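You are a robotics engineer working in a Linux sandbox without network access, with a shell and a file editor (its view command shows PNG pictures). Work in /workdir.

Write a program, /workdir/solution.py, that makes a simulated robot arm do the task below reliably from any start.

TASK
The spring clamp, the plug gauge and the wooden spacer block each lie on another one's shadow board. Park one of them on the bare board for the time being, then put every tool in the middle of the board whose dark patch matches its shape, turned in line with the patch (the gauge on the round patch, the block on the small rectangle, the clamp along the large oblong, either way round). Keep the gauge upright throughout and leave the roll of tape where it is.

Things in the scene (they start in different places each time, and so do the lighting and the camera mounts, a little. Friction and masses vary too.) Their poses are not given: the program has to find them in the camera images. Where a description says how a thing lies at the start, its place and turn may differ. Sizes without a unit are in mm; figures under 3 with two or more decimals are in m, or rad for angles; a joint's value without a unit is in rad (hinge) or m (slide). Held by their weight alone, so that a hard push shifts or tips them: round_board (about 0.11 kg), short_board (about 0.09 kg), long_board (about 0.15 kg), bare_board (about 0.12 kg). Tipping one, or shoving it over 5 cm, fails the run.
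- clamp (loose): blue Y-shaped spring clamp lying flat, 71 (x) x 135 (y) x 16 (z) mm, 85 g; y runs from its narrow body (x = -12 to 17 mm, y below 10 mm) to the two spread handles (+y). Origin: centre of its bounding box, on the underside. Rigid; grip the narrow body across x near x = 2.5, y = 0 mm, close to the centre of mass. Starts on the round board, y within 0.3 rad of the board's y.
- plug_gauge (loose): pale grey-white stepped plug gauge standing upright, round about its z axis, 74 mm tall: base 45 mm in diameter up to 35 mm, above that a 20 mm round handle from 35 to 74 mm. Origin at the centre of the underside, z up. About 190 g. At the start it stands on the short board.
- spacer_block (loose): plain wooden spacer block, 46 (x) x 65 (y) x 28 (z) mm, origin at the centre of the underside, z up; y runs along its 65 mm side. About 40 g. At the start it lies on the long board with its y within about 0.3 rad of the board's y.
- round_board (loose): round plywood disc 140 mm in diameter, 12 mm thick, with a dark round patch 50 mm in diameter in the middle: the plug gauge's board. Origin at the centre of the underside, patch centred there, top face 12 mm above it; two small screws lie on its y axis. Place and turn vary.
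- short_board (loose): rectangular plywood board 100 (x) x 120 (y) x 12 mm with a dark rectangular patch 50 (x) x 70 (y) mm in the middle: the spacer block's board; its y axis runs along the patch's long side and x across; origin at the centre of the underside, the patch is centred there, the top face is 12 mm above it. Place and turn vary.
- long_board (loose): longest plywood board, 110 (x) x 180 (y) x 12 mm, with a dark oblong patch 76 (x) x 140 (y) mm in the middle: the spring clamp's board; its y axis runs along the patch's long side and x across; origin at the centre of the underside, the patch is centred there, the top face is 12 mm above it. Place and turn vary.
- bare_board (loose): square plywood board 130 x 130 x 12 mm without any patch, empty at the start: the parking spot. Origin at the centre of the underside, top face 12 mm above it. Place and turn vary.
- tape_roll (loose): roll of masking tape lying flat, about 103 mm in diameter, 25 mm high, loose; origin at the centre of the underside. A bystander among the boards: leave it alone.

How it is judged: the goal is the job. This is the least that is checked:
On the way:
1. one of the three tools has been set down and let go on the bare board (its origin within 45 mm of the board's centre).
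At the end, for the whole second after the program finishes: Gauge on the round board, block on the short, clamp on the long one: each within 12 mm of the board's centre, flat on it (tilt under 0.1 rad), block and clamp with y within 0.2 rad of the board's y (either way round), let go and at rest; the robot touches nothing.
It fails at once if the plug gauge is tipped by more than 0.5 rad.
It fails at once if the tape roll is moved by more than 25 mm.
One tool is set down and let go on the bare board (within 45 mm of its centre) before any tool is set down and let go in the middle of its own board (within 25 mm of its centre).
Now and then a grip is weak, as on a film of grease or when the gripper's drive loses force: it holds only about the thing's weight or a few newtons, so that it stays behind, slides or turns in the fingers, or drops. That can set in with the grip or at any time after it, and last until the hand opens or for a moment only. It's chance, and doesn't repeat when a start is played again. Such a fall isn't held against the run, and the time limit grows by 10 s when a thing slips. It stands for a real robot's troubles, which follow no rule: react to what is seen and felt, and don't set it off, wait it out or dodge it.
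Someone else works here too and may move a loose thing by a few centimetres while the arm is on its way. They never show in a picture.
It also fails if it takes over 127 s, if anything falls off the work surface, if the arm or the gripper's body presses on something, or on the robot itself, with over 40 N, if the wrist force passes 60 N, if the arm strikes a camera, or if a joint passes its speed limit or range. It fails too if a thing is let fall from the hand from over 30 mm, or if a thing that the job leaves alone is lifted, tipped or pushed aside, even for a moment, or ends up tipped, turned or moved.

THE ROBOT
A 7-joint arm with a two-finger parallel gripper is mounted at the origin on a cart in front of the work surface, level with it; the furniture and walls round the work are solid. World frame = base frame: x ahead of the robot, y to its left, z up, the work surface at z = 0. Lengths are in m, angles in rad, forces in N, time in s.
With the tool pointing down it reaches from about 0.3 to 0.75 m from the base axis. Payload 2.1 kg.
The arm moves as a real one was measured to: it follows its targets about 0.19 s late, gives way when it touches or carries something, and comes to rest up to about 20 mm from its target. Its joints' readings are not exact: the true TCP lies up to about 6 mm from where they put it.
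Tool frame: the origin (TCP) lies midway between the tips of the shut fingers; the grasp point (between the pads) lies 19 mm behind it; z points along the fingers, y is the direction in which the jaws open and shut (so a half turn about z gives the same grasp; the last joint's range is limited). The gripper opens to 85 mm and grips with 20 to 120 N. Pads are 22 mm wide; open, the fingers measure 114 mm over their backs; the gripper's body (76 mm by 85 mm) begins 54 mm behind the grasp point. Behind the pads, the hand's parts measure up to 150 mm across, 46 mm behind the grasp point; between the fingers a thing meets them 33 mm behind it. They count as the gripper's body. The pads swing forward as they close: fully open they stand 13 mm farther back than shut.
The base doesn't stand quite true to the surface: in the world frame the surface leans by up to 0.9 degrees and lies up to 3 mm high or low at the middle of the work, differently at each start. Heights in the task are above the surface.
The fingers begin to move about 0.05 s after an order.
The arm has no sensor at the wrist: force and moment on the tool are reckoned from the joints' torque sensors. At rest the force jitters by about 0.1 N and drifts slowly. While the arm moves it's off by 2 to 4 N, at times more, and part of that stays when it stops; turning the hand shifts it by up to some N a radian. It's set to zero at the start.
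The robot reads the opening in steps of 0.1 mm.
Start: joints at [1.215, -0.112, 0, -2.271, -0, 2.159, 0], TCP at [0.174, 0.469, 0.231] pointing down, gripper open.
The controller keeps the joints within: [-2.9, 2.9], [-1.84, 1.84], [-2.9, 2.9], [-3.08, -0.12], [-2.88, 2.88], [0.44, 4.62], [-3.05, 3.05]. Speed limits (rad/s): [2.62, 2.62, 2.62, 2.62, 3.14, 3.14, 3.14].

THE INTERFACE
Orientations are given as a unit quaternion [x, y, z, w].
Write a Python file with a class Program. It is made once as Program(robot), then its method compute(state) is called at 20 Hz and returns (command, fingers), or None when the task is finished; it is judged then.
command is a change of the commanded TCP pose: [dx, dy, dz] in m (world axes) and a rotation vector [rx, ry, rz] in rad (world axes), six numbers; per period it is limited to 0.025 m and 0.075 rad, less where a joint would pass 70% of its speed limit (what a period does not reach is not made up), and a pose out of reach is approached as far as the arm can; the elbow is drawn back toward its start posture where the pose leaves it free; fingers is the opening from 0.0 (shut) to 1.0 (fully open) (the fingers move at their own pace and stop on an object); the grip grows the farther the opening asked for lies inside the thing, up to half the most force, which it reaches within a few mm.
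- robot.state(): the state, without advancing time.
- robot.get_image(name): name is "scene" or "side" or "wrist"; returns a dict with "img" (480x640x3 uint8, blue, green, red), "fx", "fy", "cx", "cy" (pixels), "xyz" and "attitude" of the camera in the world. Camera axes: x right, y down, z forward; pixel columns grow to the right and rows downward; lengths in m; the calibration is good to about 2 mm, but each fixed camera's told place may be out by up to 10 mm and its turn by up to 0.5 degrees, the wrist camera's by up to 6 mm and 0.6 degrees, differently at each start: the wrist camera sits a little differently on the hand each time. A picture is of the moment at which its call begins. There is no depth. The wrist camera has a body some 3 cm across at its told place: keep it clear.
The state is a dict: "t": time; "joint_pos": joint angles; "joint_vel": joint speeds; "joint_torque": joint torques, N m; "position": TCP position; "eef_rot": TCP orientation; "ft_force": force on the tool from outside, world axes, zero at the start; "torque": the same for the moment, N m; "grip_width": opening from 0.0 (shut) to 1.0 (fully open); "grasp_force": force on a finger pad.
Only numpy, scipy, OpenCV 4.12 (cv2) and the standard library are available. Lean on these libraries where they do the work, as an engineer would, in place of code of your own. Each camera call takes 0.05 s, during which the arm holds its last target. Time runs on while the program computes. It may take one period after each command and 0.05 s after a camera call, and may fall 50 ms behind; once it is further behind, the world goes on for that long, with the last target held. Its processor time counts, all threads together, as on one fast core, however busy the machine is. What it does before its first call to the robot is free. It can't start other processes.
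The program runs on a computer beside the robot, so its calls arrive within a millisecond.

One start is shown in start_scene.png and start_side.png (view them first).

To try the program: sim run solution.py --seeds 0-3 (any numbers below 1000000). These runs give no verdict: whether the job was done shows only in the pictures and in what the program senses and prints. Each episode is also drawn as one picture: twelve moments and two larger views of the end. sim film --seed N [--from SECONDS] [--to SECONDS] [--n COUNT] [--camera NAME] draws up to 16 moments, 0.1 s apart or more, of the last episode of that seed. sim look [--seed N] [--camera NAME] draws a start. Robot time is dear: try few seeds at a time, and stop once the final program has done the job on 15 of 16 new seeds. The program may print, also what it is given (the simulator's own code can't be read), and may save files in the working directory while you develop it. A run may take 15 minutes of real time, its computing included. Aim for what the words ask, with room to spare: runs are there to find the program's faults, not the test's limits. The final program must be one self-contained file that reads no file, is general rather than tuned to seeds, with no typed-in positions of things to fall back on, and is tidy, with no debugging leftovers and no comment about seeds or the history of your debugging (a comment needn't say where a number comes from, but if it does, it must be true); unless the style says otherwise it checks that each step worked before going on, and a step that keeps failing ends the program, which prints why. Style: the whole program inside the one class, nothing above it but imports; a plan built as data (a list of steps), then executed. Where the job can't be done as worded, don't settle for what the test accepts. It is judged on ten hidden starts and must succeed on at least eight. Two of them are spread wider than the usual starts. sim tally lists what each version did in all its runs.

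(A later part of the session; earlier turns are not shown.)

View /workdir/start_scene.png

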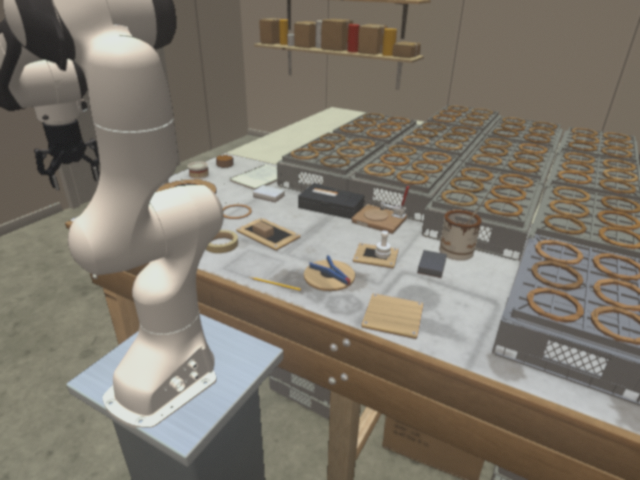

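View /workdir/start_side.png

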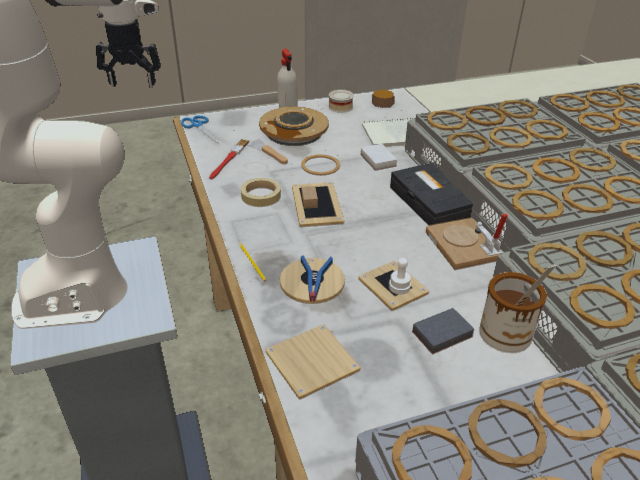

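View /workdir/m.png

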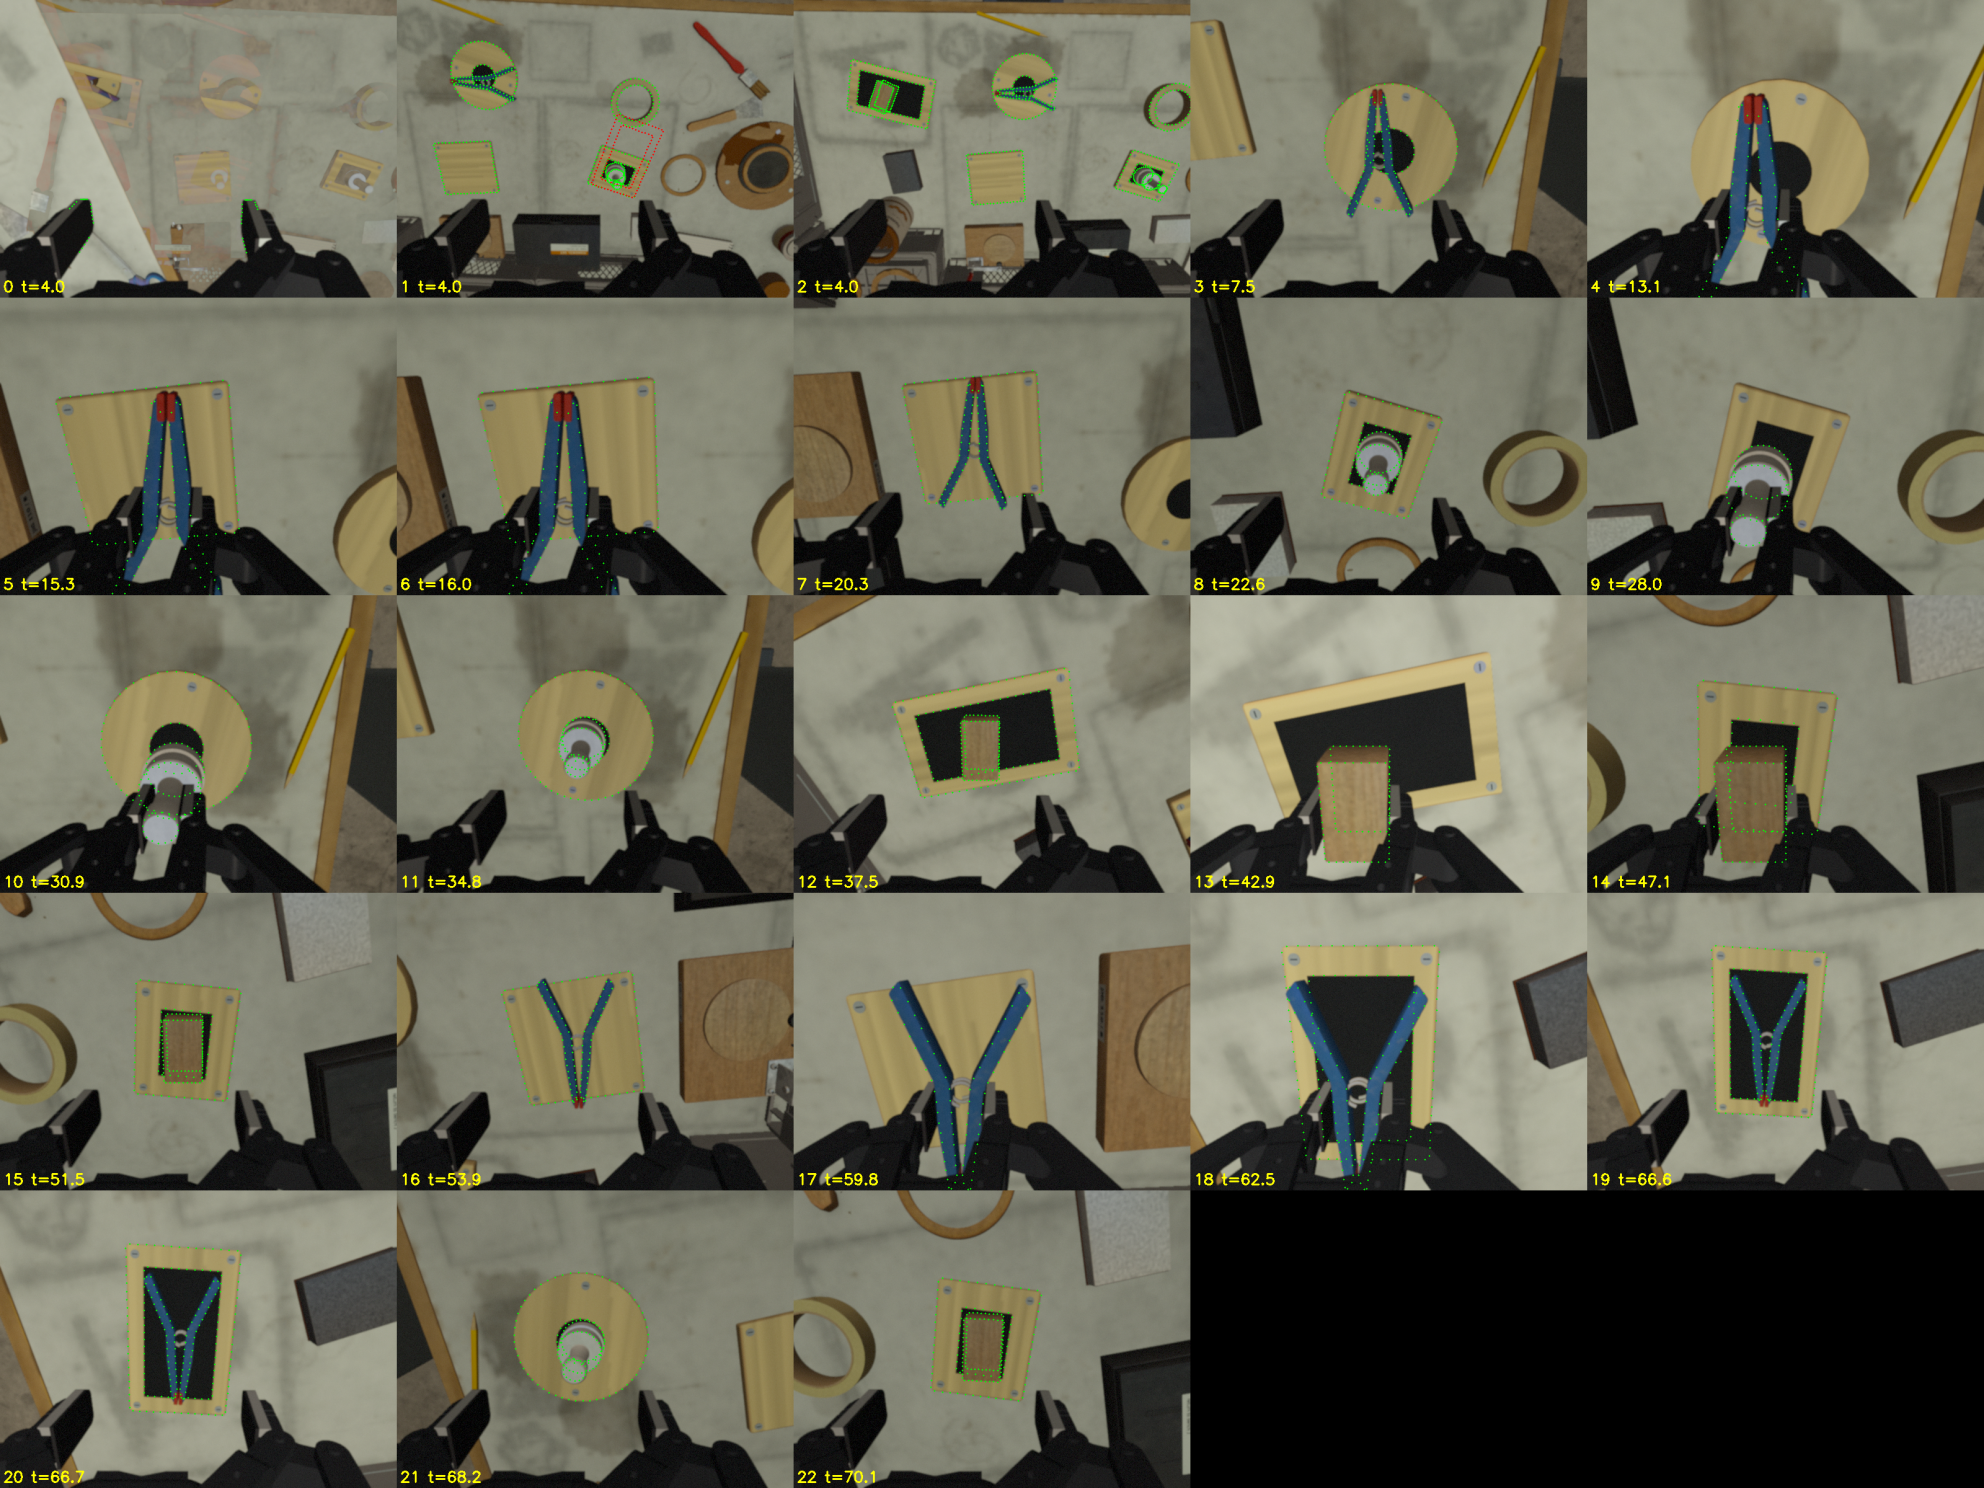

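```bash
cd /workdir; cat > tr.py <<'E'
import sys,pickle,glob,numpy as np
np.set_printoptions(precision=1,suppress=True,linewidth=200,floatmode='fixed')
f=f'r/{sys.argv[1]}.pkl' if sys.argv[1]!='-' else sorted(glob.glob('r/*'))[-1]
d=pickle.load(open(f,'rb')); a=list(map(float,sys.argv[3:])); k=int(sys.argv[2])
for lo,hi in zip(a[::2],a[1::2]):
    for st,g,tr,fi in [l for l in d['log'] if lo<=l[0]['t']<=hi][::k]:
        print('%.2f z=%.1f'%(st['t'],st['position'][2]*1e3),'err',(g[:3]-st['position'])*1e3,'trim',tr*1e3,'F',st['ft_force'],'w %.1f/%.1f f %.0f'%(st['grip_width']*85,fi*85,st['grasp_force']))
    print()
E
python3 tr.py - 2 7.4 13.2 15.9 19.5 31 34 41 43.2 48.5 50.5 63.5 65.5
```

View /workdir/pics/film_7_2.png

```text
7.42 z=124.5 err [-4.2  0.0  0.5] trim [  2.3   0.4   3.2   7.0 -26.4  17.2] F [-0.2  0.0 -0.2] w 85.0/85.0 f 0
7.53 z=123.6 err [-3.5  0.3  1.4] trim [  1.3   0.4   3.4   7.5 -27.2  16.5] F [-0.5 -0.7  0.3] w 85.0/85.0 f 0
7.67 z=122.6 err [-2.5  0.8 -0.7] trim [  0.6   0.5   3.8   7.9 -27.9  15.8] F [ 0.1 -1.4 -1.4] w 79.5/64.0 f 0
7.78 z=122.2 err [ -2.5   1.5 -11.7] trim [  0.0   0.7   4.1   8.1 -28.6  15.2] F [-0.3  0.6 -0.8] w 65.9/64.0 f 0
7.88 z=119.8 err [ -2.2   1.6 -24.0] trim [ -0.4   0.8   4.1   8.2 -28.8  14.8] F [ 0.8 -1.5 -0.1] w 64.0/64.0 f 0
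7.97 z=113.7 err [ -0.5   0.8 -32.4] trim [ -0.6   0.7   4.1   7.6 -27.5  14.5] F [ 1.0 -0.8  0.9] w 64.0/64.0 f 0
8.07 z=102.8 err [  1.7  -0.1 -36.1] trim [ -0.4   0.4   4.1   6.5 -24.8  14.2] F [-1.2 -0.5  2.9] w 64.0/64.0 f 0
8.18 z=88.8 err [  3.5  -0.5 -36.7] trim [  0.4  -0.1   4.1   5.1 -21.5  14.0] F [-0.5 -0.2 -0.4] w 64.0/64.0 f 0
8.28 z=73.7 err [  4.2  -0.4 -35.6] trim [  1.6  -0.7   4.1   3.7 -18.6  13.7] F [ 0.9 -0.4  1.5] w 64.0/64.0 f 0
8.38 z=58.5 err [  4.3  -0.5 -27.7] trim [  2.8  -1.2   4.1   2.7 -16.5  13.5] F [ 0.6 -0.7  0.3] w 64.0/64.0 f 0
8.47 z=44.4 err [  5.7  -0.8 -14.3] trim [  4.1  -1.7   4.1   2.2 -15.3  13.2] F [ 0.4 -0.8  1.6] w 64.0/64.0 f 0
8.57 z=34.9 err [ 7.2 -0.8 -4.7] trim [  5.6  -1.9   4.1   2.2 -15.4  12.9] F [-0.1 -1.2 -2.1] w 64.0/64.0 f 0
8.68 z=31.4 err [ 6.7 -0.4 -1.2] trim [  7.3  -2.1   3.8   2.7 -16.9  12.4] F [-0.0 -0.0 -0.1] w 64.0/64.0 f 0
8.78 z=32.0 err [ 4.1  0.1 -1.8] trim [  8.8  -2.2   3.5   3.2 -18.6  12.0] F [ 1.1 -1.2 -1.7] w 64.0/64.0 f 0
8.88 z=33.5 err [ 1.2  0.6 -3.3] trim [  9.6  -2.1   3.0   3.8 -19.5  11.8] F [1.7 0.7 0.2] w 64.0/64.0 f 0
8.97 z=34.4 err [-0.5  0.8 -4.2] trim [  9.8  -2.0   2.2   4.2 -19.2  11.7] F [ 1.4  0.4 -1.2] w 64.0/64.0 f 0
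9.07 z=34.4 err [-1.1  0.7 -4.2] trim [  9.6  -1.8   1.1   4.6 -18.4  11.7] F [-0.4  0.4 -0.3] w 64.0/64.0 f 0
9.18 z=33.7 err [-0.9  0.5 -3.6] trim [  9.3  -1.6   0.1   4.7 -17.6  11.7] F [-0.3 -2.0 -0.4] w 64.0/64.0 f 0
9.28 z=32.7 err [-0.5  0.2 -2.5] trim [  9.1  -1.6  -0.6   4.7 -17.1  11.7] F [ 0.7 -1.4 -1.0] w 64.0/64.0 f 0
9.38 z=31.6 err [-0.1 -0.1 -1.4] trim [  9.0  -1.5  -1.2   4.6 -17.1  11.7] F [-0.5  0.2  1.1] w 64.0/64.0 f 0
9.47 z=30.6 err [ 0.1 -0.2 -3.3] trim [  9.0  -1.5  -1.5   4.3 -17.4  11.6] F [-0.4 -1.5  0.8] w 64.0/64.0 f 0
9.57 z=29.6 err [-0.0 -0.3 -8.0] trim [  9.0  -1.6  -1.5   3.9 -17.7  11.6] F [-1.7 -1.7  1.5] w 64.0/64.0 f 0
9.68 z=27.2 err [ -0.3  -0.2 -11.3] trim [  9.0  -1.7  -1.4   3.5 -17.8  11.5] F [-0.2  0.4  1.4] w 64.0/64.0 f 0
9.78 z=22.9 err [ -0.2  -0.1 -12.0] trim [  8.9  -1.7  -1.4   3.2 -17.5  11.4] F [-0.7 -0.6  0.3] w 64.0/64.0 f 0
9.88 z=17.2 err [ 0.4  0.0 -7.0] trim [  8.9  -1.7  -1.4   3.2 -17.2  11.3] F [ 0.2 -0.8 -3.0] w 64.0/64.0 f 0
9.97 z=12.0 err [ 1.1  0.1 -1.8] trim [  9.0  -1.7  -1.6   3.4 -17.1  11.1] F [ 1.5 -2.7  0.0] w 64.0/64.0 f 0
10.07 z=9.1 err [1.2 0.1 1.1] trim [  9.3  -1.7  -1.7   3.6 -17.5  10.8] F [ 0.6 -0.2 -1.6] w 64.0/64.0 f 0
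10.18 z=8.3 err [0.5 0.1 1.8] trim [  9.5  -1.7  -1.4   3.8 -18.4  10.6] F [ 0.6 -0.9 -1.1] w 64.0/64.0 f 0
10.28 z=8.7 err [-0.4  0.2  1.5] trim [  9.6  -1.6  -1.0   3.9 -19.1  10.4] F [ 0.4 -0.9 -1.6] w 64.0/64.0 f 0
10.38 z=9.0 err [-1.1  0.2  1.2] trim [  9.5  -1.6  -0.7   3.9 -19.5  10.2] F [ 0.2 -1.4 -1.0] w 64.0/64.0 f 0
10.47 z=9.1 err [-1.4  0.2  1.0] trim [  9.2  -1.5  -0.4   3.8 -19.7  10.2] F [-0.1 -1.4 -1.4] w 64.0/64.0 f 0
10.57 z=9.1 err [-1.4  0.1  1.0] trim [  8.9  -1.5  -0.1   3.6 -19.7  10.1] F [-0.2 -1.7 -1.2] w 64.0/64.0 f 0
10.68 z=9.1 err [-1.4 -0.0  1.1] trim [  8.5  -1.5   0.1   3.3 -19.8  10.2] F [ 0.5 -0.8 -0.6] w 64.0/64.0 f 0
10.78 z=9.1 err [-1.4 -0.1  1.1] trim [  8.2  -1.5   0.4   2.8 -19.8  10.2] F [ 0.7 -1.2 -0.8] w 64.0/64.0 f 0
10.88 z=9.1 err [-1.4 -0.2  1.1] trim [  7.9  -1.5   0.6   2.3 -19.9  10.3] F [ 0.2 -1.7 -1.2] w 64.0/64.0 f 0
10.97 z=9.1 err [-1.4 -0.2  1.1] trim [  7.5  -1.6   0.9   1.6 -19.9  10.4] F [ 0.8 -2.2 -1.0] w 64.0/64.0 f 0
11.07 z=9.1 err [-1.4 -0.3  1.1] trim [  7.2  -1.6   1.2   0.9 -19.9  10.5] F [ 1.0 -2.3 -0.9] w 64.0/64.0 f 0
11.18 z=9.1 err [-1.4 -0.3  1.1] trim [  6.9  -1.7   1.4   0.2 -20.0  10.7] F [ 1.0 -2.1 -0.8] w 64.0/64.0 f 0
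11.28 z=9.1 err [-1.4 -0.3  1.1] trim [  6.5  -1.8   1.7  -0.7 -20.0  10.8] F [ 0.7 -1.8 -0.2] w 64.0/64.0 f 0
11.38 z=9.1 err [-1.4 -0.4  1.1] trim [  6.4  -1.8   1.8  -1.1 -20.0  10.9] F [ 0.6 -2.4 -0.2] w 64.0/58.9 f 0
11.47 z=9.1 err [-1.4 -0.4  1.1] trim [  6.4  -1.8   1.8  -1.1 -20.0  10.9] F [ 0.4 -2.6 -0.1] w 54.3/48.7 f 0
11.57 z=10.1 err [-3.7 -0.3  0.1] trim [  6.4  -1.8   1.8  -1.1 -20.0  10.9] F [ 0.4  0.9 -0.9] w 44.1/38.5 f 0
11.68 z=11.4 err [-5.4 -0.1 -1.2] trim [  6.4  -1.8   1.8  -1.1 -20.0  10.9] F [ 0.7 -2.1  0.0] w 34.0/28.3 f 0
11.78 z=12.1 err [-5.9  0.1 -1.9] trim [  6.4  -1.8   1.8  -1.1 -20.0  10.9] F [ 1.0 -0.4  3.3] w 27.0/18.1 f 57
11.88 z=12.0 err [-5.8  0.1 -1.9] trim [  6.4  -1.8   1.8  -1.1 -20.0  10.9] F [ 1.1 -0.5  4.3] w 27.0/12.0 f 58
11.97 z=12.0 err [-5.8  0.1 -1.9] trim [  6.4  -1.8   1.8  -1.1 -20.0  10.9] F [ 1.2 -0.5  5.0] w 27.0/12.0 f 58
12.07 z=12.0 err [-5.8  0.1 -1.8] trim [  6.4  -1.8   1.8  -1.1 -20.0  10.9] F [ 1.3 -0.9  4.9] w 27.0/12.0 f 58
12.18 z=12.0 err [-5.8  0.1 -1.2] trim [  5.7  -1.8   1.6  -1.6 -18.5  11.2] F [ 1.2 -0.5  5.0] w 27.0/12.0 f 59
12.28 z=12.0 err [-5.8  0.1  5.0] trim [  4.3  -1.8   1.2  -2.6 -15.4  11.7] F [ 1.2 -0.7  5.0] w 27.0/12.0 f 59
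12.38 z=12.1 err [-5.9  0.1 14.0] trim [  2.9  -1.7   0.9  -3.7 -12.4  12.2] F [ 1.8 -0.4  0.9] w 27.0/12.0 f 57
12.47 z=12.7 err [-6.0  0.1 22.5] trim [ 1.5 -1.7  0.9 -4.6 -9.3 12.4] F [ 0.9 -0.9 -1.8] w 27.0/12.0 f 56
12.57 z=16.0 err [-5.5 -0.1 28.3] trim [ 0.0 -1.7  0.9 -5.4 -6.4 11.9] F [-0.7 -0.3 -3.2] w 27.0/12.0 f 56
12.68 z=23.0 err [-5.2 -0.5 30.4] trim [-1.2 -1.7  0.9 -6.2 -4.3 10.5] F [-1.3 -1.2 -1.0] w 27.0/12.0 f 56
12.78 z=32.7 err [-5.3 -0.7 26.9] trim [-2.5 -1.9  0.9 -7.1 -3.1  8.3] F [ 0.2  1.9 -1.3] w 27.0/12.0 f 56
12.88 z=43.0 err [-5.6 -0.6 17.2] trim [-3.8 -2.0  0.9 -8.3 -2.1  5.4] F [-0.2  1.0 -1.8] w 27.0/12.0 f 56
12.97 z=50.8 err [-5.3 -0.3  9.4] trim [-5.1 -2.1  0.9 -9.7 -1.0  2.2] F [-0.3  0.4 -2.4] w 27.0/12.0 f 56
13.07 z=54.2 err [-3.5 -0.0  6.0] trim [ -6.3  -2.2   2.8 -11.0   0.5  -1.3] F [ 1.3 -1.4 -1.5] w 27.0/12.0 f 56

15.93 z=59.6 err [-0.2  0.2  0.6] trim [ 6.1 -0.9  3.0 12.0  3.6 14.3] F [-0.8  1.2  0.2] w 27.0/12.0 f 56
16.07 z=58.1 err [-0.8  0.3  1.1] trim [ 6.0 -0.8  3.2 11.3  3.9 12.2] F [-1.1 -0.2  1.0] w 27.0/12.0 f 56
16.18 z=57.9 err [-0.9  0.4 -5.6] trim [ 5.8 -0.8  3.7 10.7  4.0 10.1] F [-0.2 -0.2  1.2] w 27.0/12.0 f 56
16.27 z=56.8 err [ -0.5   0.3 -12.4] trim [ 5.6 -0.7  4.0 10.0  4.0  8.1] F [ 1.2 -1.5 -0.8] w 27.0/12.0 f 56
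16.38 z=52.8 err [  1.1  -0.1 -16.4] trim [ 5.5 -0.6  4.0  9.2  3.4  6.0] F [ 0.6 -0.8 -0.6] w 27.0/12.0 f 56
16.48 z=46.1 err [  3.7  -0.6 -17.6] trim [ 5.9 -0.6  4.0  8.1  1.1  3.9] F [ 1.7 -1.8 -0.0] w 27.0/12.0 f 56
16.57 z=38.0 err [  5.4  -0.8 -17.4] trim [ 7.0 -0.8  4.0  6.6 -3.3  1.8] F [-2.2  0.3 -0.2] w 27.0/12.0 f 56
16.68 z=29.5 err [  5.4  -0.7 -12.9] trim [ 8.3 -1.0  4.0  5.0 -8.8 -0.3] F [ 1.1 -0.8 -1.6] w 27.0/12.0 f 56
16.77 z=21.7 err [ 4.7 -0.5 -5.0] trim [  9.5  -1.1   4.0   3.6 -13.9  -2.4] F [-0.6 -0.4 -1.6] w 27.0/12.0 f 56
16.88 z=16.6 err [ 3.6 -0.2  0.0] trim [ 10.6  -1.2   3.9   2.4 -18.1  -4.4] F [-0.1 -1.0 -1.3] w 27.0/12.0 f 56
16.98 z=15.1 err [2.2 0.1 1.5] trim [ 11.4  -1.3   4.0   1.4 -21.5  -6.5] F [ 1.0 -0.8 -2.4] w 27.0/12.0 f 56
17.07 z=15.8 err [0.6 0.4 0.8] trim [ 11.8  -1.2   4.4   0.7 -23.6  -8.6] F [ 0.3 -1.0 -0.9] w 27.0/12.0 f 56
17.18 z=16.7 err [-0.9  0.7 -0.1] trim [ 11.9  -1.1   4.5   0.2 -24.7 -10.7] F [-1.1 -1.0 -2.2] w 27.0/12.0 f 56
17.27 z=17.1 err [-1.7  0.9 -0.5] trim [ 11.6  -0.9   4.4  -0.0 -25.0 -12.8] F [ 0.1 -0.6 -2.2] w 27.0/12.0 f 56
17.38 z=17.2 err [-2.0  0.9 -0.6] trim [ 11.2  -0.7   4.3  -0.2 -24.8 -14.9] F [-0.8 -0.3 -1.8] w 27.0/12.0 f 56
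17.48 z=17.3 err [-2.1  1.0 -0.6] trim [ 10.7  -0.5   4.2  -0.4 -24.4 -16.8] F [-0.1 -0.6 -3.2] w 27.0/12.0 f 56
17.57 z=17.3 err [-2.1  1.0 -0.6] trim [ 10.2  -0.2   4.0  -0.5 -23.9 -18.5] F [-0.1 -0.6 -2.8] w 27.0/12.0 f 56
17.68 z=17.3 err [-2.1  1.0 -0.6] trim [  9.7  -0.0   3.9  -0.7 -23.4 -19.7] F [ 0.1 -0.7 -2.6] w 27.0/12.0 f 56
17.77 z=17.3 err [-2.1  1.0 -0.6] trim [  9.2   0.2   3.7  -0.8 -23.0 -20.5] F [-0.2 -0.6 -2.0] w 27.0/12.0 f 56
17.88 z=17.3 err [-2.1  0.9 -0.6] trim [  8.7   0.4   3.6  -1.0 -22.5 -20.9] F [-0.5 -0.6 -2.2] w 27.0/12.0 f 56
17.98 z=17.3 err [-2.1  0.8 -0.6] trim [  8.2   0.7   3.4  -1.1 -22.0 -21.0] F [-0.3 -0.6 -1.8] w 27.0/12.0 f 56
18.07 z=17.3 err [-2.1  0.6 -0.6] trim [  7.7   0.8   3.3  -1.3 -21.5 -20.9] F [ 0.1 -0.8 -1.1] w 27.0/12.0 f 56
18.18 z=17.3 err [-2.2  0.5 -0.6] trim [  7.2   1.0   3.1  -1.5 -21.1 -20.6] F [ 0.5 -0.3 -0.7] w 27.0/12.0 f 56
18.27 z=17.3 err [-2.2  0.3 -2.1] trim [  6.7   1.1   3.0  -1.8 -20.6 -20.4] F [0.7 0.3 0.1] w 27.0/12.0 f 56
18.38 z=17.1 err [-2.2  0.2 -4.0] trim [  6.1   1.2   2.8  -2.1 -20.1 -20.0] F [0.2 1.2 0.4] w 27.0/12.0 f 56
18.48 z=16.3 err [-1.8  0.1 -5.1] trim [  5.6   1.2   2.7  -2.4 -19.7 -19.7] F [-0.6 -0.2 -0.4] w 27.0/12.0 f 56
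18.57 z=14.5 err [-1.5  0.0 -5.4] trim [  5.2   1.2   2.4  -2.8 -19.5 -19.4] F [ 0.1  0.9 -1.7] w 27.0/12.0 f 56
18.68 z=12.7 err [-1.4 -0.0 -5.6] trim [  4.9   1.2   2.1  -3.2 -19.6 -19.1] F [-1.2 -2.0  3.6] w 27.0/12.0 f 59
18.77 z=12.8 err [-1.6  0.0 -7.6] trim [  4.5   1.2   1.6  -3.6 -19.4 -18.9] F [-1.0 -0.5  2.8] w 27.0/12.0 f 59
18.88 z=12.7 err [ 0.0 -0.0  0.0] trim [  4.3   1.2   1.1  -3.8 -19.3 -18.7] F [-1.0 -0.2  5.7] w 27.0/58.0 f 60
18.98 z=11.9 err [ 0.3 -0.1  0.8] trim [  4.3   1.2   1.1  -3.8 -19.3 -18.7] F [-0.1  0.3  0.4] w 40.3/58.0 f 0
19.07 z=11.9 err [ 0.2 -0.3  0.8] trim [  4.3   1.2   1.1  -3.8 -19.3 -18.7] F [-0.4 -0.4 -0.4] w 55.0/58.0 f 0
19.18 z=11.9 err [ 0.2 -0.4  0.8] trim [  4.3   1.2   1.1  -3.8 -19.3 -18.7] F [-0.8  0.6 -0.5] w 58.0/58.0 f 0
19.27 z=11.9 err [ 0.2 -0.4  2.9] trim [  4.4   1.1   1.3  -4.2 -19.0 -18.5] F [-0.3  0.3 -0.1] w 58.0/58.0 f 0
19.38 z=11.9 err [ 0.2 -0.4 12.5] trim [  4.4   1.0   1.5  -4.6 -18.7 -18.3] F [ 0.2  0.4 -0.3] w 58.0/58.0 f 0
19.48 z=12.5 err [-0.1 -0.3 26.5] trim [  4.4   0.9   1.5  -5.0 -18.5 -18.1] F [ 0.2  0.5 -2.3] w 58.0/58.0 f 0

31.02 z=95.1 err [-0.1 -1.4 -1.0] trim [  0.1  -1.3   9.7  -4.0 -34.5  20.8] F [-0.2 -1.6 -2.4] w 17.3/4.0 f 58
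31.12 z=95.7 err [ 0.8 -1.3 -7.9] trim [  0.1  -1.7   9.6  -4.7 -34.5  21.0] F [ 0.2 -0.8 -2.9] w 17.3/4.0 f 58
31.23 z=95.0 err [  1.5  -1.2 -14.4] trim [  0.2  -1.9   9.5  -5.4 -34.0  20.9] F [ 1.1 -1.2 -2.7] w 17.3/4.0 f 58
31.32 z=92.8 err [  3.1  -1.3 -19.4] trim [  0.3  -2.0   9.5  -6.0 -32.6  20.8] F [ 1.6  0.2 -2.4] w 17.3/4.0 f 58
31.43 z=88.7 err [  4.9  -1.3 -22.5] trim [  0.9  -2.2   9.5  -6.3 -30.2  20.4] F [-0.1  0.1 -0.4] w 17.3/4.0 f 58
31.52 z=82.7 err [  5.9  -1.2 -22.8] trim [  1.9  -2.4   9.5  -6.3 -27.5  19.9] F [ 0.7  1.8 -4.0] w 17.3/4.0 f 58
31.62 z=75.5 err [  6.1  -0.7 -16.5] trim [  3.0  -2.5   9.5  -5.9 -24.9  19.3] F [ 0.7  0.5 -1.3] w 17.3/4.0 f 58
31.73 z=68.7 err [ 7.0 -0.4 -9.7] trim [  4.4  -2.6   9.5  -5.1 -23.0  18.6] F [ 1.3 -0.7 -1.5] w 17.3/4.0 f 58
31.82 z=64.7 err [ 7.9 -0.3 -5.7] trim [  6.2  -2.7   7.6  -4.1 -22.3  17.7] F [ 0.5  0.3 -2.9] w 17.3/4.0 f 58
31.93 z=63.5 err [ 7.1 -0.2 -4.4] trim [  8.0  -2.7   6.3  -3.0 -22.5  16.8] F [-1.0 -0.4 -1.4] w 17.3/4.0 f 58
32.02 z=63.3 err [ 5.2  0.1 -4.3] trim [  9.6  -2.8   5.3  -1.9 -22.9  15.9] F [-1.4  0.7 -2.1] w 17.3/4.0 f 58
32.12 z=63.1 err [ 3.2  0.5 -4.1] trim [ 10.8  -2.7   4.3  -0.6 -23.0  15.0] F [-0.6 -0.9 -2.8] w 17.3/4.0 f 58
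32.23 z=62.4 err [ 1.6  0.7 -3.4] trim [ 11.4  -2.6   3.3   0.6 -23.0  14.2] F [-0.4 -0.2 -1.6] w 17.3/4.0 f 58
32.33 z=61.4 err [ 0.5  0.7 -2.3] trim [ 11.7  -2.4   2.5   1.8 -22.8  13.6] F [ 0.6 -1.2 -2.6] w 17.3/4.0 f 58
32.42 z=60.2 err [-0.2  0.6 -1.2] trim [ 11.8  -2.3   2.1   2.7 -22.7  13.2] F [-2.4 -1.5 -1.8] w 17.3/4.0 f 58
32.52 z=59.1 err [-0.6  0.5 -0.1] trim [ 11.7  -2.1   1.8   3.3 -22.7  12.9] F [-1.8 -1.1 -0.8] w 17.3/4.0 f 58
32.62 z=58.4 err [-0.7  0.4  0.1] trim [ 11.5  -2.0   1.9   3.7 -22.9  12.8] F [-2.2 -2.0 -1.6] w 17.3/4.0 f 58
32.73 z=58.1 err [-0.8  0.3 -1.5] trim [ 11.4  -2.0   2.0   4.0 -23.2  12.7] F [-1.2 -0.6 -1.2] w 17.3/4.0 f 58
32.83 z=57.6 err [-1.0  0.2 -3.1] trim [ 11.2  -1.9   2.3   4.1 -23.4  12.7] F [-0.5 -0.4 -1.7] w 17.3/4.0 f 58
32.92 z=56.6 err [-1.1  0.2 -4.0] trim [ 10.9  -1.9   2.4   4.2 -23.5  12.7] F [-0.4 -0.5 -1.1] w 17.3/4.0 f 58
33.02 z=55.0 err [-1.2  0.1 -4.4] trim [ 10.6  -1.8   2.4   4.2 -23.4  12.7] F [ 0.0 -0.2 -0.5] w 17.3/4.0 f 58
33.12 z=53.0 err [-1.2  0.1 -4.5] trim [ 10.4  -1.8   2.3   4.1 -23.3  12.7] F [-1.2 -0.8 -2.9] w 17.3/4.0 f 58
33.23 z=50.9 err [-1.1  0.1 -4.4] trim [ 10.1  -1.7   2.2   4.1 -23.3  12.7] F [-0.5 -2.2 -1.6] w 17.3/4.0 f 58
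33.33 z=50.6 err [-1.8  0.5 -6.0] trim [  9.8  -1.7   2.0   4.1 -23.2  12.7] F [-0.7 -0.2  2.1] w 17.3/4.0 f 59
33.42 z=50.6 err [-2.0  0.5 -8.0] trim [  9.3  -1.6   1.4   4.1 -22.5  12.8] F [-1.6 -0.4  2.3] w 17.3/4.0 f 59
33.52 z=50.5 err [-2.4  0.5 -8.5] trim [  9.1  -1.5   0.9   4.1 -22.1  12.8] F [-2.8  0.2  4.2] w 17.3/50.0 f 59
33.62 z=48.8 err [-2.7  0.5 -6.8] trim [  9.1  -1.5   0.9   4.1 -22.1  12.8] F [-0.1 -1.6  1.9] w 30.5/50.0 f 0
33.73 z=45.9 err [-2.3  0.3 -3.9] trim [  9.1  -1.5   0.9   4.1 -22.1  12.8] F [ 0.1 -1.6  0.0] w 45.3/50.0 f 0
33.83 z=43.8 err [-1.8  0.2 -1.8] trim [  9.1  -1.5   0.9   4.1 -22.1  12.8] F [ 0.5 -0.2 -0.5] w 50.0/50.0 f 0
33.92 z=43.0 err [-1.6  0.1  1.2] trim [  8.7  -1.5   0.5   4.2 -21.6  12.6] F [-0.2 -1.8 -0.7] w 50.0/50.0 f 0

41.02 z=13.1 err [ 0.8 -0.5 -0.8] trim [  6.8  -7.2  -1.3 -10.8  -4.0 -12.9] F [-0.3 -1.2 -0.3] w 72.0/72.0 f 0
41.12 z=12.2 err [0.1 0.1 0.1] trim [  6.9  -7.2  -1.4 -10.6  -3.9 -12.9] F [-1.6 -3.1  0.8] w 72.0/72.0 f 0
41.23 z=11.7 err [-0.5  0.5  0.6] trim [  6.9  -7.2  -1.4 -10.4  -3.8 -12.9] F [-1.3 -0.8  1.0] w 72.0/66.9 f 0
41.33 z=11.4 err [-0.8  0.7  0.9] trim [  6.9  -7.2  -1.4 -10.4  -3.8 -12.9] F [-1.2 -1.2 -0.1] w 62.3/56.7 f 0
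41.42 z=11.4 err [-0.9  0.8  0.9] trim [  6.9  -7.2  -1.4 -10.4  -3.8 -12.9] F [-1.3 -1.6 -0.7] w 52.1/46.5 f 0
41.52 z=11.4 err [-1.0  0.9  0.9] trim [  6.9  -7.2  -1.4 -10.4  -3.8 -12.9] F [-1.1 -1.6 -0.9] w 41.9/36.3 f 0
41.62 z=12.1 err [-1.5  1.3  0.2] trim [  6.9  -7.2  -1.4 -10.4  -3.8 -12.9] F [-1.4 -2.8  1.0] w 33.8/26.1 f 60
41.73 z=12.3 err [-2.1  1.7 -0.0] trim [  6.9  -7.2  -1.4 -10.4  -3.8 -12.9] F [-2.8 -1.6 -0.4] w 33.8/20.0 f 60
41.83 z=11.7 err [-1.9  1.6  0.6] trim [  6.9  -7.2  -1.4 -10.4  -3.8 -12.9] F [-2.2 -2.3 -1.1] w 34.2/20.0 f 46
41.92 z=11.4 err [-1.7  1.5  0.9] trim [  6.9  -7.2  -1.4 -10.4  -3.8 -12.9] F [-2.9 -1.2 -0.6] w 34.7/20.0 f 10
42.02 z=11.4 err [-1.7  1.5  1.5] trim [  6.7  -7.1  -1.3 -10.2  -3.6 -12.9] F [-3.3 -0.8  0.0] w 34.7/20.0 f 10
42.12 z=11.4 err [-1.8  1.5  7.7] trim [  6.3  -6.7  -1.1  -9.7  -3.1 -12.9] F [-3.3 -0.7  0.1] w 34.7/20.0 f 10
42.23 z=11.6 err [-2.0  1.7 16.6] trim [  5.9  -6.3  -1.0  -9.2  -2.7 -12.9] F [-2.8 -1.3 -1.0] w 34.7/20.0 f 9
42.33 z=13.1 err [-3.5  2.8 24.3] trim [  5.3  -5.9  -1.0  -8.5  -2.0 -12.9] F [-2.8 -1.7 -0.2] w 34.7/20.0 f 9
42.42 z=17.3 err [-5.8  4.6 29.2] trim [  4.3  -5.1  -1.0  -7.1  -0.5 -12.9] F [-0.2 -1.7 -1.9] w 34.7/20.0 f 9
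42.52 z=24.4 err [-7.1  5.4 30.6] trim [  2.8  -3.9  -1.0  -4.7   2.3 -13.0] F [-1.4 -1.7 -0.7] w 34.7/20.0 f 9
42.62 z=33.6 err [-7.4  5.3 24.2] trim [  1.1  -2.7  -1.0  -2.0   5.7 -13.1] F [-0.8 -2.5 -1.5] w 34.7/20.0 f 9
42.73 z=42.9 err [-7.4  5.1 15.0] trim [ -0.7  -1.4  -1.0   0.3   9.0 -13.1] F [-2.2 -0.4 -2.3] w 34.7/20.0 f 9
42.83 z=48.9 err [-6.9  4.9  9.0] trim [ -2.4  -0.2   0.3   2.2  12.1 -13.2] F [-1.8 -1.5 -0.1] w 34.7/20.0 f 9
42.98 z=51.0 err [-5.3  4.4  6.8] trim [ -4.0   1.0   2.3   3.6  14.8 -13.1] F [-2.0 -2.0 -1.4] w 34.7/20.0 f 9
43.08 z=50.7 err [-2.3  8.7  7.2] trim [ -5.3   1.9   3.9   4.3  16.3 -13.1] F [-1.9 -1.4 -0.9] w 34.7/20.0 f 9
43.17 z=50.6 err [ 3.8 20.3  7.3] trim [ -5.8   2.3   4.8   4.4  16.8 -13.0] F [-1.4 -2.6 -2.1] w 34.7/20.0 f 9

48.52 z=27.9 err [-2.2 -1.1 -0.8] trim [  7.4   6.3   2.8  33.6 -12.9 -21.6] F [-1.2 -1.6 -0.2] w 34.7/20.0 f 10
48.62 z=27.9 err [-2.3 -1.3 -0.8] trim [  6.8   6.0   2.6  33.1 -12.7 -21.0] F [-1.1 -1.9 -0.4] w 34.7/20.0 f 10
48.73 z=27.9 err [-2.2 -1.3 -0.8] trim [  6.3   5.7   2.4  32.4 -12.5 -20.4] F [-1.0 -1.7 -0.7] w 34.7/20.0 f 10
48.83 z=27.9 err [-2.2 -1.4 -0.8] trim [  5.7   5.4   2.2  31.6 -12.3 -19.7] F [-1.3 -1.3 -0.6] w 34.7/20.0 f 10
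48.92 z=27.9 err [-2.2 -1.4 -0.8] trim [  5.2   5.1   2.1  30.8 -12.2 -19.1] F [-1.2 -0.9 -0.7] w 34.7/20.0 f 10
49.02 z=27.9 err [-2.2 -1.5 -0.8] trim [  4.7   4.7   1.9  29.8 -12.1 -18.4] F [-1.2 -0.5 -0.6] w 34.7/20.0 f 10
49.12 z=27.9 err [-2.2 -1.5 -0.8] trim [  4.2   4.4   1.7  28.9 -12.0 -17.7] F [-1.3 -0.4 -0.9] w 34.7/20.0 f 10
49.23 z=27.8 err [-2.2 -1.5 -2.3] trim [  3.6   4.0   1.5  27.9 -11.9 -17.0] F [-1.4 -0.6 -1.0] w 34.7/20.0 f 10
49.33 z=27.5 err [-2.0 -1.5 -4.0] trim [  3.1   3.6   1.3  26.9 -11.9 -16.3] F [-2.0  0.1 -1.5] w 34.7/20.0 f 10
49.42 z=26.4 err [-1.6 -1.3 -4.8] trim [  2.7   3.3   1.2  25.9 -12.0 -15.6] F [-0.7 -0.9 -1.7] w 34.7/20.0 f 10
49.52 z=24.3 err [-1.0 -1.1 -4.8] trim [  2.3   3.0   1.0  24.9 -12.1 -14.9] F [-1.2  1.0  0.1] w 34.7/20.0 f 10
49.62 z=21.9 err [-0.4 -0.9 -4.3] trim [  2.1   2.8   0.8  24.1 -12.5 -14.1] F [-0.7  1.8  1.5] w 34.7/20.0 f 10
49.73 z=19.4 err [ 0.0 -0.7 -3.8] trim [  2.0   2.6   0.8  23.3 -12.8 -13.4] F [-1.9 -0.0 -1.7] w 34.7/20.0 f 10
49.83 z=17.5 err [ 0.1 -0.7 -3.9] trim [  2.1   2.4   0.9  22.5 -13.3 -12.7] F [-2.0  2.3  0.3] w 34.7/20.0 f 10
49.92 z=16.6 err [ 0.2 -0.8 -5.1] trim [  2.1   2.2   0.8  21.7 -13.6 -12.0] F [-1.3  0.8  0.3] w 34.7/20.0 f 10
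50.02 z=15.9 err [ 0.0 -0.9 -5.8] trim [  2.1   2.0   0.5  20.8 -13.7 -11.3] F [-2.4 -1.3  2.3] w 34.7/20.0 f 13
50.12 z=15.5 err [-0.4 -1.0 -5.4] trim [  2.1   2.0   0.5  20.8 -13.7 -11.3] F [-2.1 -0.3  0.3] w 40.6/66.0 f 0
50.23 z=13.3 err [ 0.1 -0.7 -3.2] trim [  2.1   2.0   0.5  20.8 -13.7 -11.3] F [ 0.0 -0.0  0.7] w 55.2/66.0 f 0
50.33 z=11.1 err [ 0.4 -0.6 -1.0] trim [  2.1   2.0   0.5  20.8 -13.7 -11.3] F [-2.4  1.5  0.8] w 65.8/66.0 f 0
50.42 z=10.4 err [ 0.4 -0.6  0.1] trim [  2.2   2.0   0.5  20.4 -13.8 -11.0] F [-2.7  1.0  2.4] w 66.0/66.0 f 0

63.52 z=21.4 err [ 5.2 -5.2 -5.2] trim [  5.4  -3.1   6.0   7.2 -25.4  15.4] F [-0.5 -1.8  0.2] w 26.6/12.0 f 59
63.62 z=21.5 err [ 3.8 -4.4 -5.3] trim [  6.6  -4.3   4.7   6.1 -24.9  16.4] F [-1.9 -1.2 -0.7] w 26.6/12.0 f 59
63.73 z=21.4 err [ 2.2 -3.3 -5.2] trim [  7.4  -5.3   3.4   5.2 -23.9  17.2] F [-1.3 -0.5 -1.5] w 26.6/12.0 f 59
63.83 z=20.5 err [ 0.9 -2.4 -4.4] trim [  7.9  -6.0   2.2   4.5 -22.6  18.0] F [-1.3  0.4 -1.1] w 26.6/12.0 f 59
63.92 z=19.2 err [ 0.0 -1.6 -3.0] trim [  8.0  -6.5   1.3   3.8 -21.2  18.7] F [-2.2  0.9 -0.6] w 26.6/12.0 f 59
64.03 z=17.7 err [-0.5 -1.0 -1.5] trim [  8.0  -6.9   0.6   3.1 -19.9  19.4] F [-2.1 -0.1 -0.9] w 26.6/12.0 f 59
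64.12 z=16.4 err [-0.9 -0.6 -0.2] trim [  7.8  -7.1   0.3   2.2 -18.8  20.2] F [-2.2 -0.4 -1.1] w 26.6/12.0 f 59
64.22 z=15.5 err [-1.1 -0.4  0.7] trim [  7.6  -7.2   0.4   1.2 -17.9  20.9] F [-2.0 -0.0 -0.5] w 26.6/12.0 f 59
64.33 z=15.1 err [-1.3 -0.2 -0.4] trim [  7.3  -7.3   0.6   0.1 -17.0  21.7] F [-1.4  0.2 -0.9] w 26.6/12.0 f 59
64.42 z=14.9 err [-1.2 -0.2 -2.2] trim [  7.0  -7.4   0.8  -0.9 -16.3  22.5] F [-0.9 -0.2 -1.3] w 26.6/12.0 f 59
64.53 z=14.2 err [-1.0 -0.1 -3.5] trim [  6.7  -7.4   1.1  -1.9 -15.7  23.0] F [-0.8 -1.4 -1.6] w 26.6/12.0 f 59
64.62 z=12.9 err [-0.8  0.1 -4.2] trim [  6.5  -7.4   1.2  -2.7 -15.3  23.1] F [-1.0  1.8 -0.5] w 26.6/12.0 f 59
64.72 z=11.1 err [-0.5  0.2 -4.4] trim [  6.4  -7.4   1.1  -3.3 -15.0  23.0] F [-1.6 -0.2 -0.1] w 26.6/12.0 f 59
64.83 z=9.6 err [-0.5  0.3 -5.0] trim [  6.3  -7.3   1.0  -3.7 -14.9  22.5] F [-1.0 -1.8  1.4] w 26.6/12.0 f 59
64.92 z=9.6 err [-0.7  0.5 -7.0] trim [  6.1  -7.2   0.6  -3.9 -14.7  21.9] F [-2.2 -0.0  2.8] w 26.6/12.0 f 59
65.03 z=9.6 err [-0.7  0.5 -8.9] trim [  6.0  -7.1  -0.2  -4.0 -14.4  21.0] F [-2.4  0.0  4.6] w 26.6/12.0 f 59
65.12 z=9.0 err [-0.1  0.2  0.6] trim [  6.0  -7.1  -0.2  -4.0 -14.4  21.0] F [-1.4  0.3  0.9] w 32.5/58.0 f 0
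65.22 z=8.0 err [0.1 0.1 1.6] trim [  6.0  -7.1  -0.2  -4.0 -14.4  21.0] F [-1.7  1.8 -0.9] w 47.2/58.0 f 0
65.33 z=8.3 err [-0.2  0.5  1.3] trim [  6.0  -7.1  -0.2  -4.0 -14.4  21.0] F [-3.2  2.3 -0.2] w 57.9/58.0 f 0
65.42 z=8.7 err [-0.6  0.9  1.4] trim [  5.9  -7.0  -0.0  -3.8 -14.2  20.4] F [-3.3  0.7 -0.1] w 58.0/58.0 f 0
```

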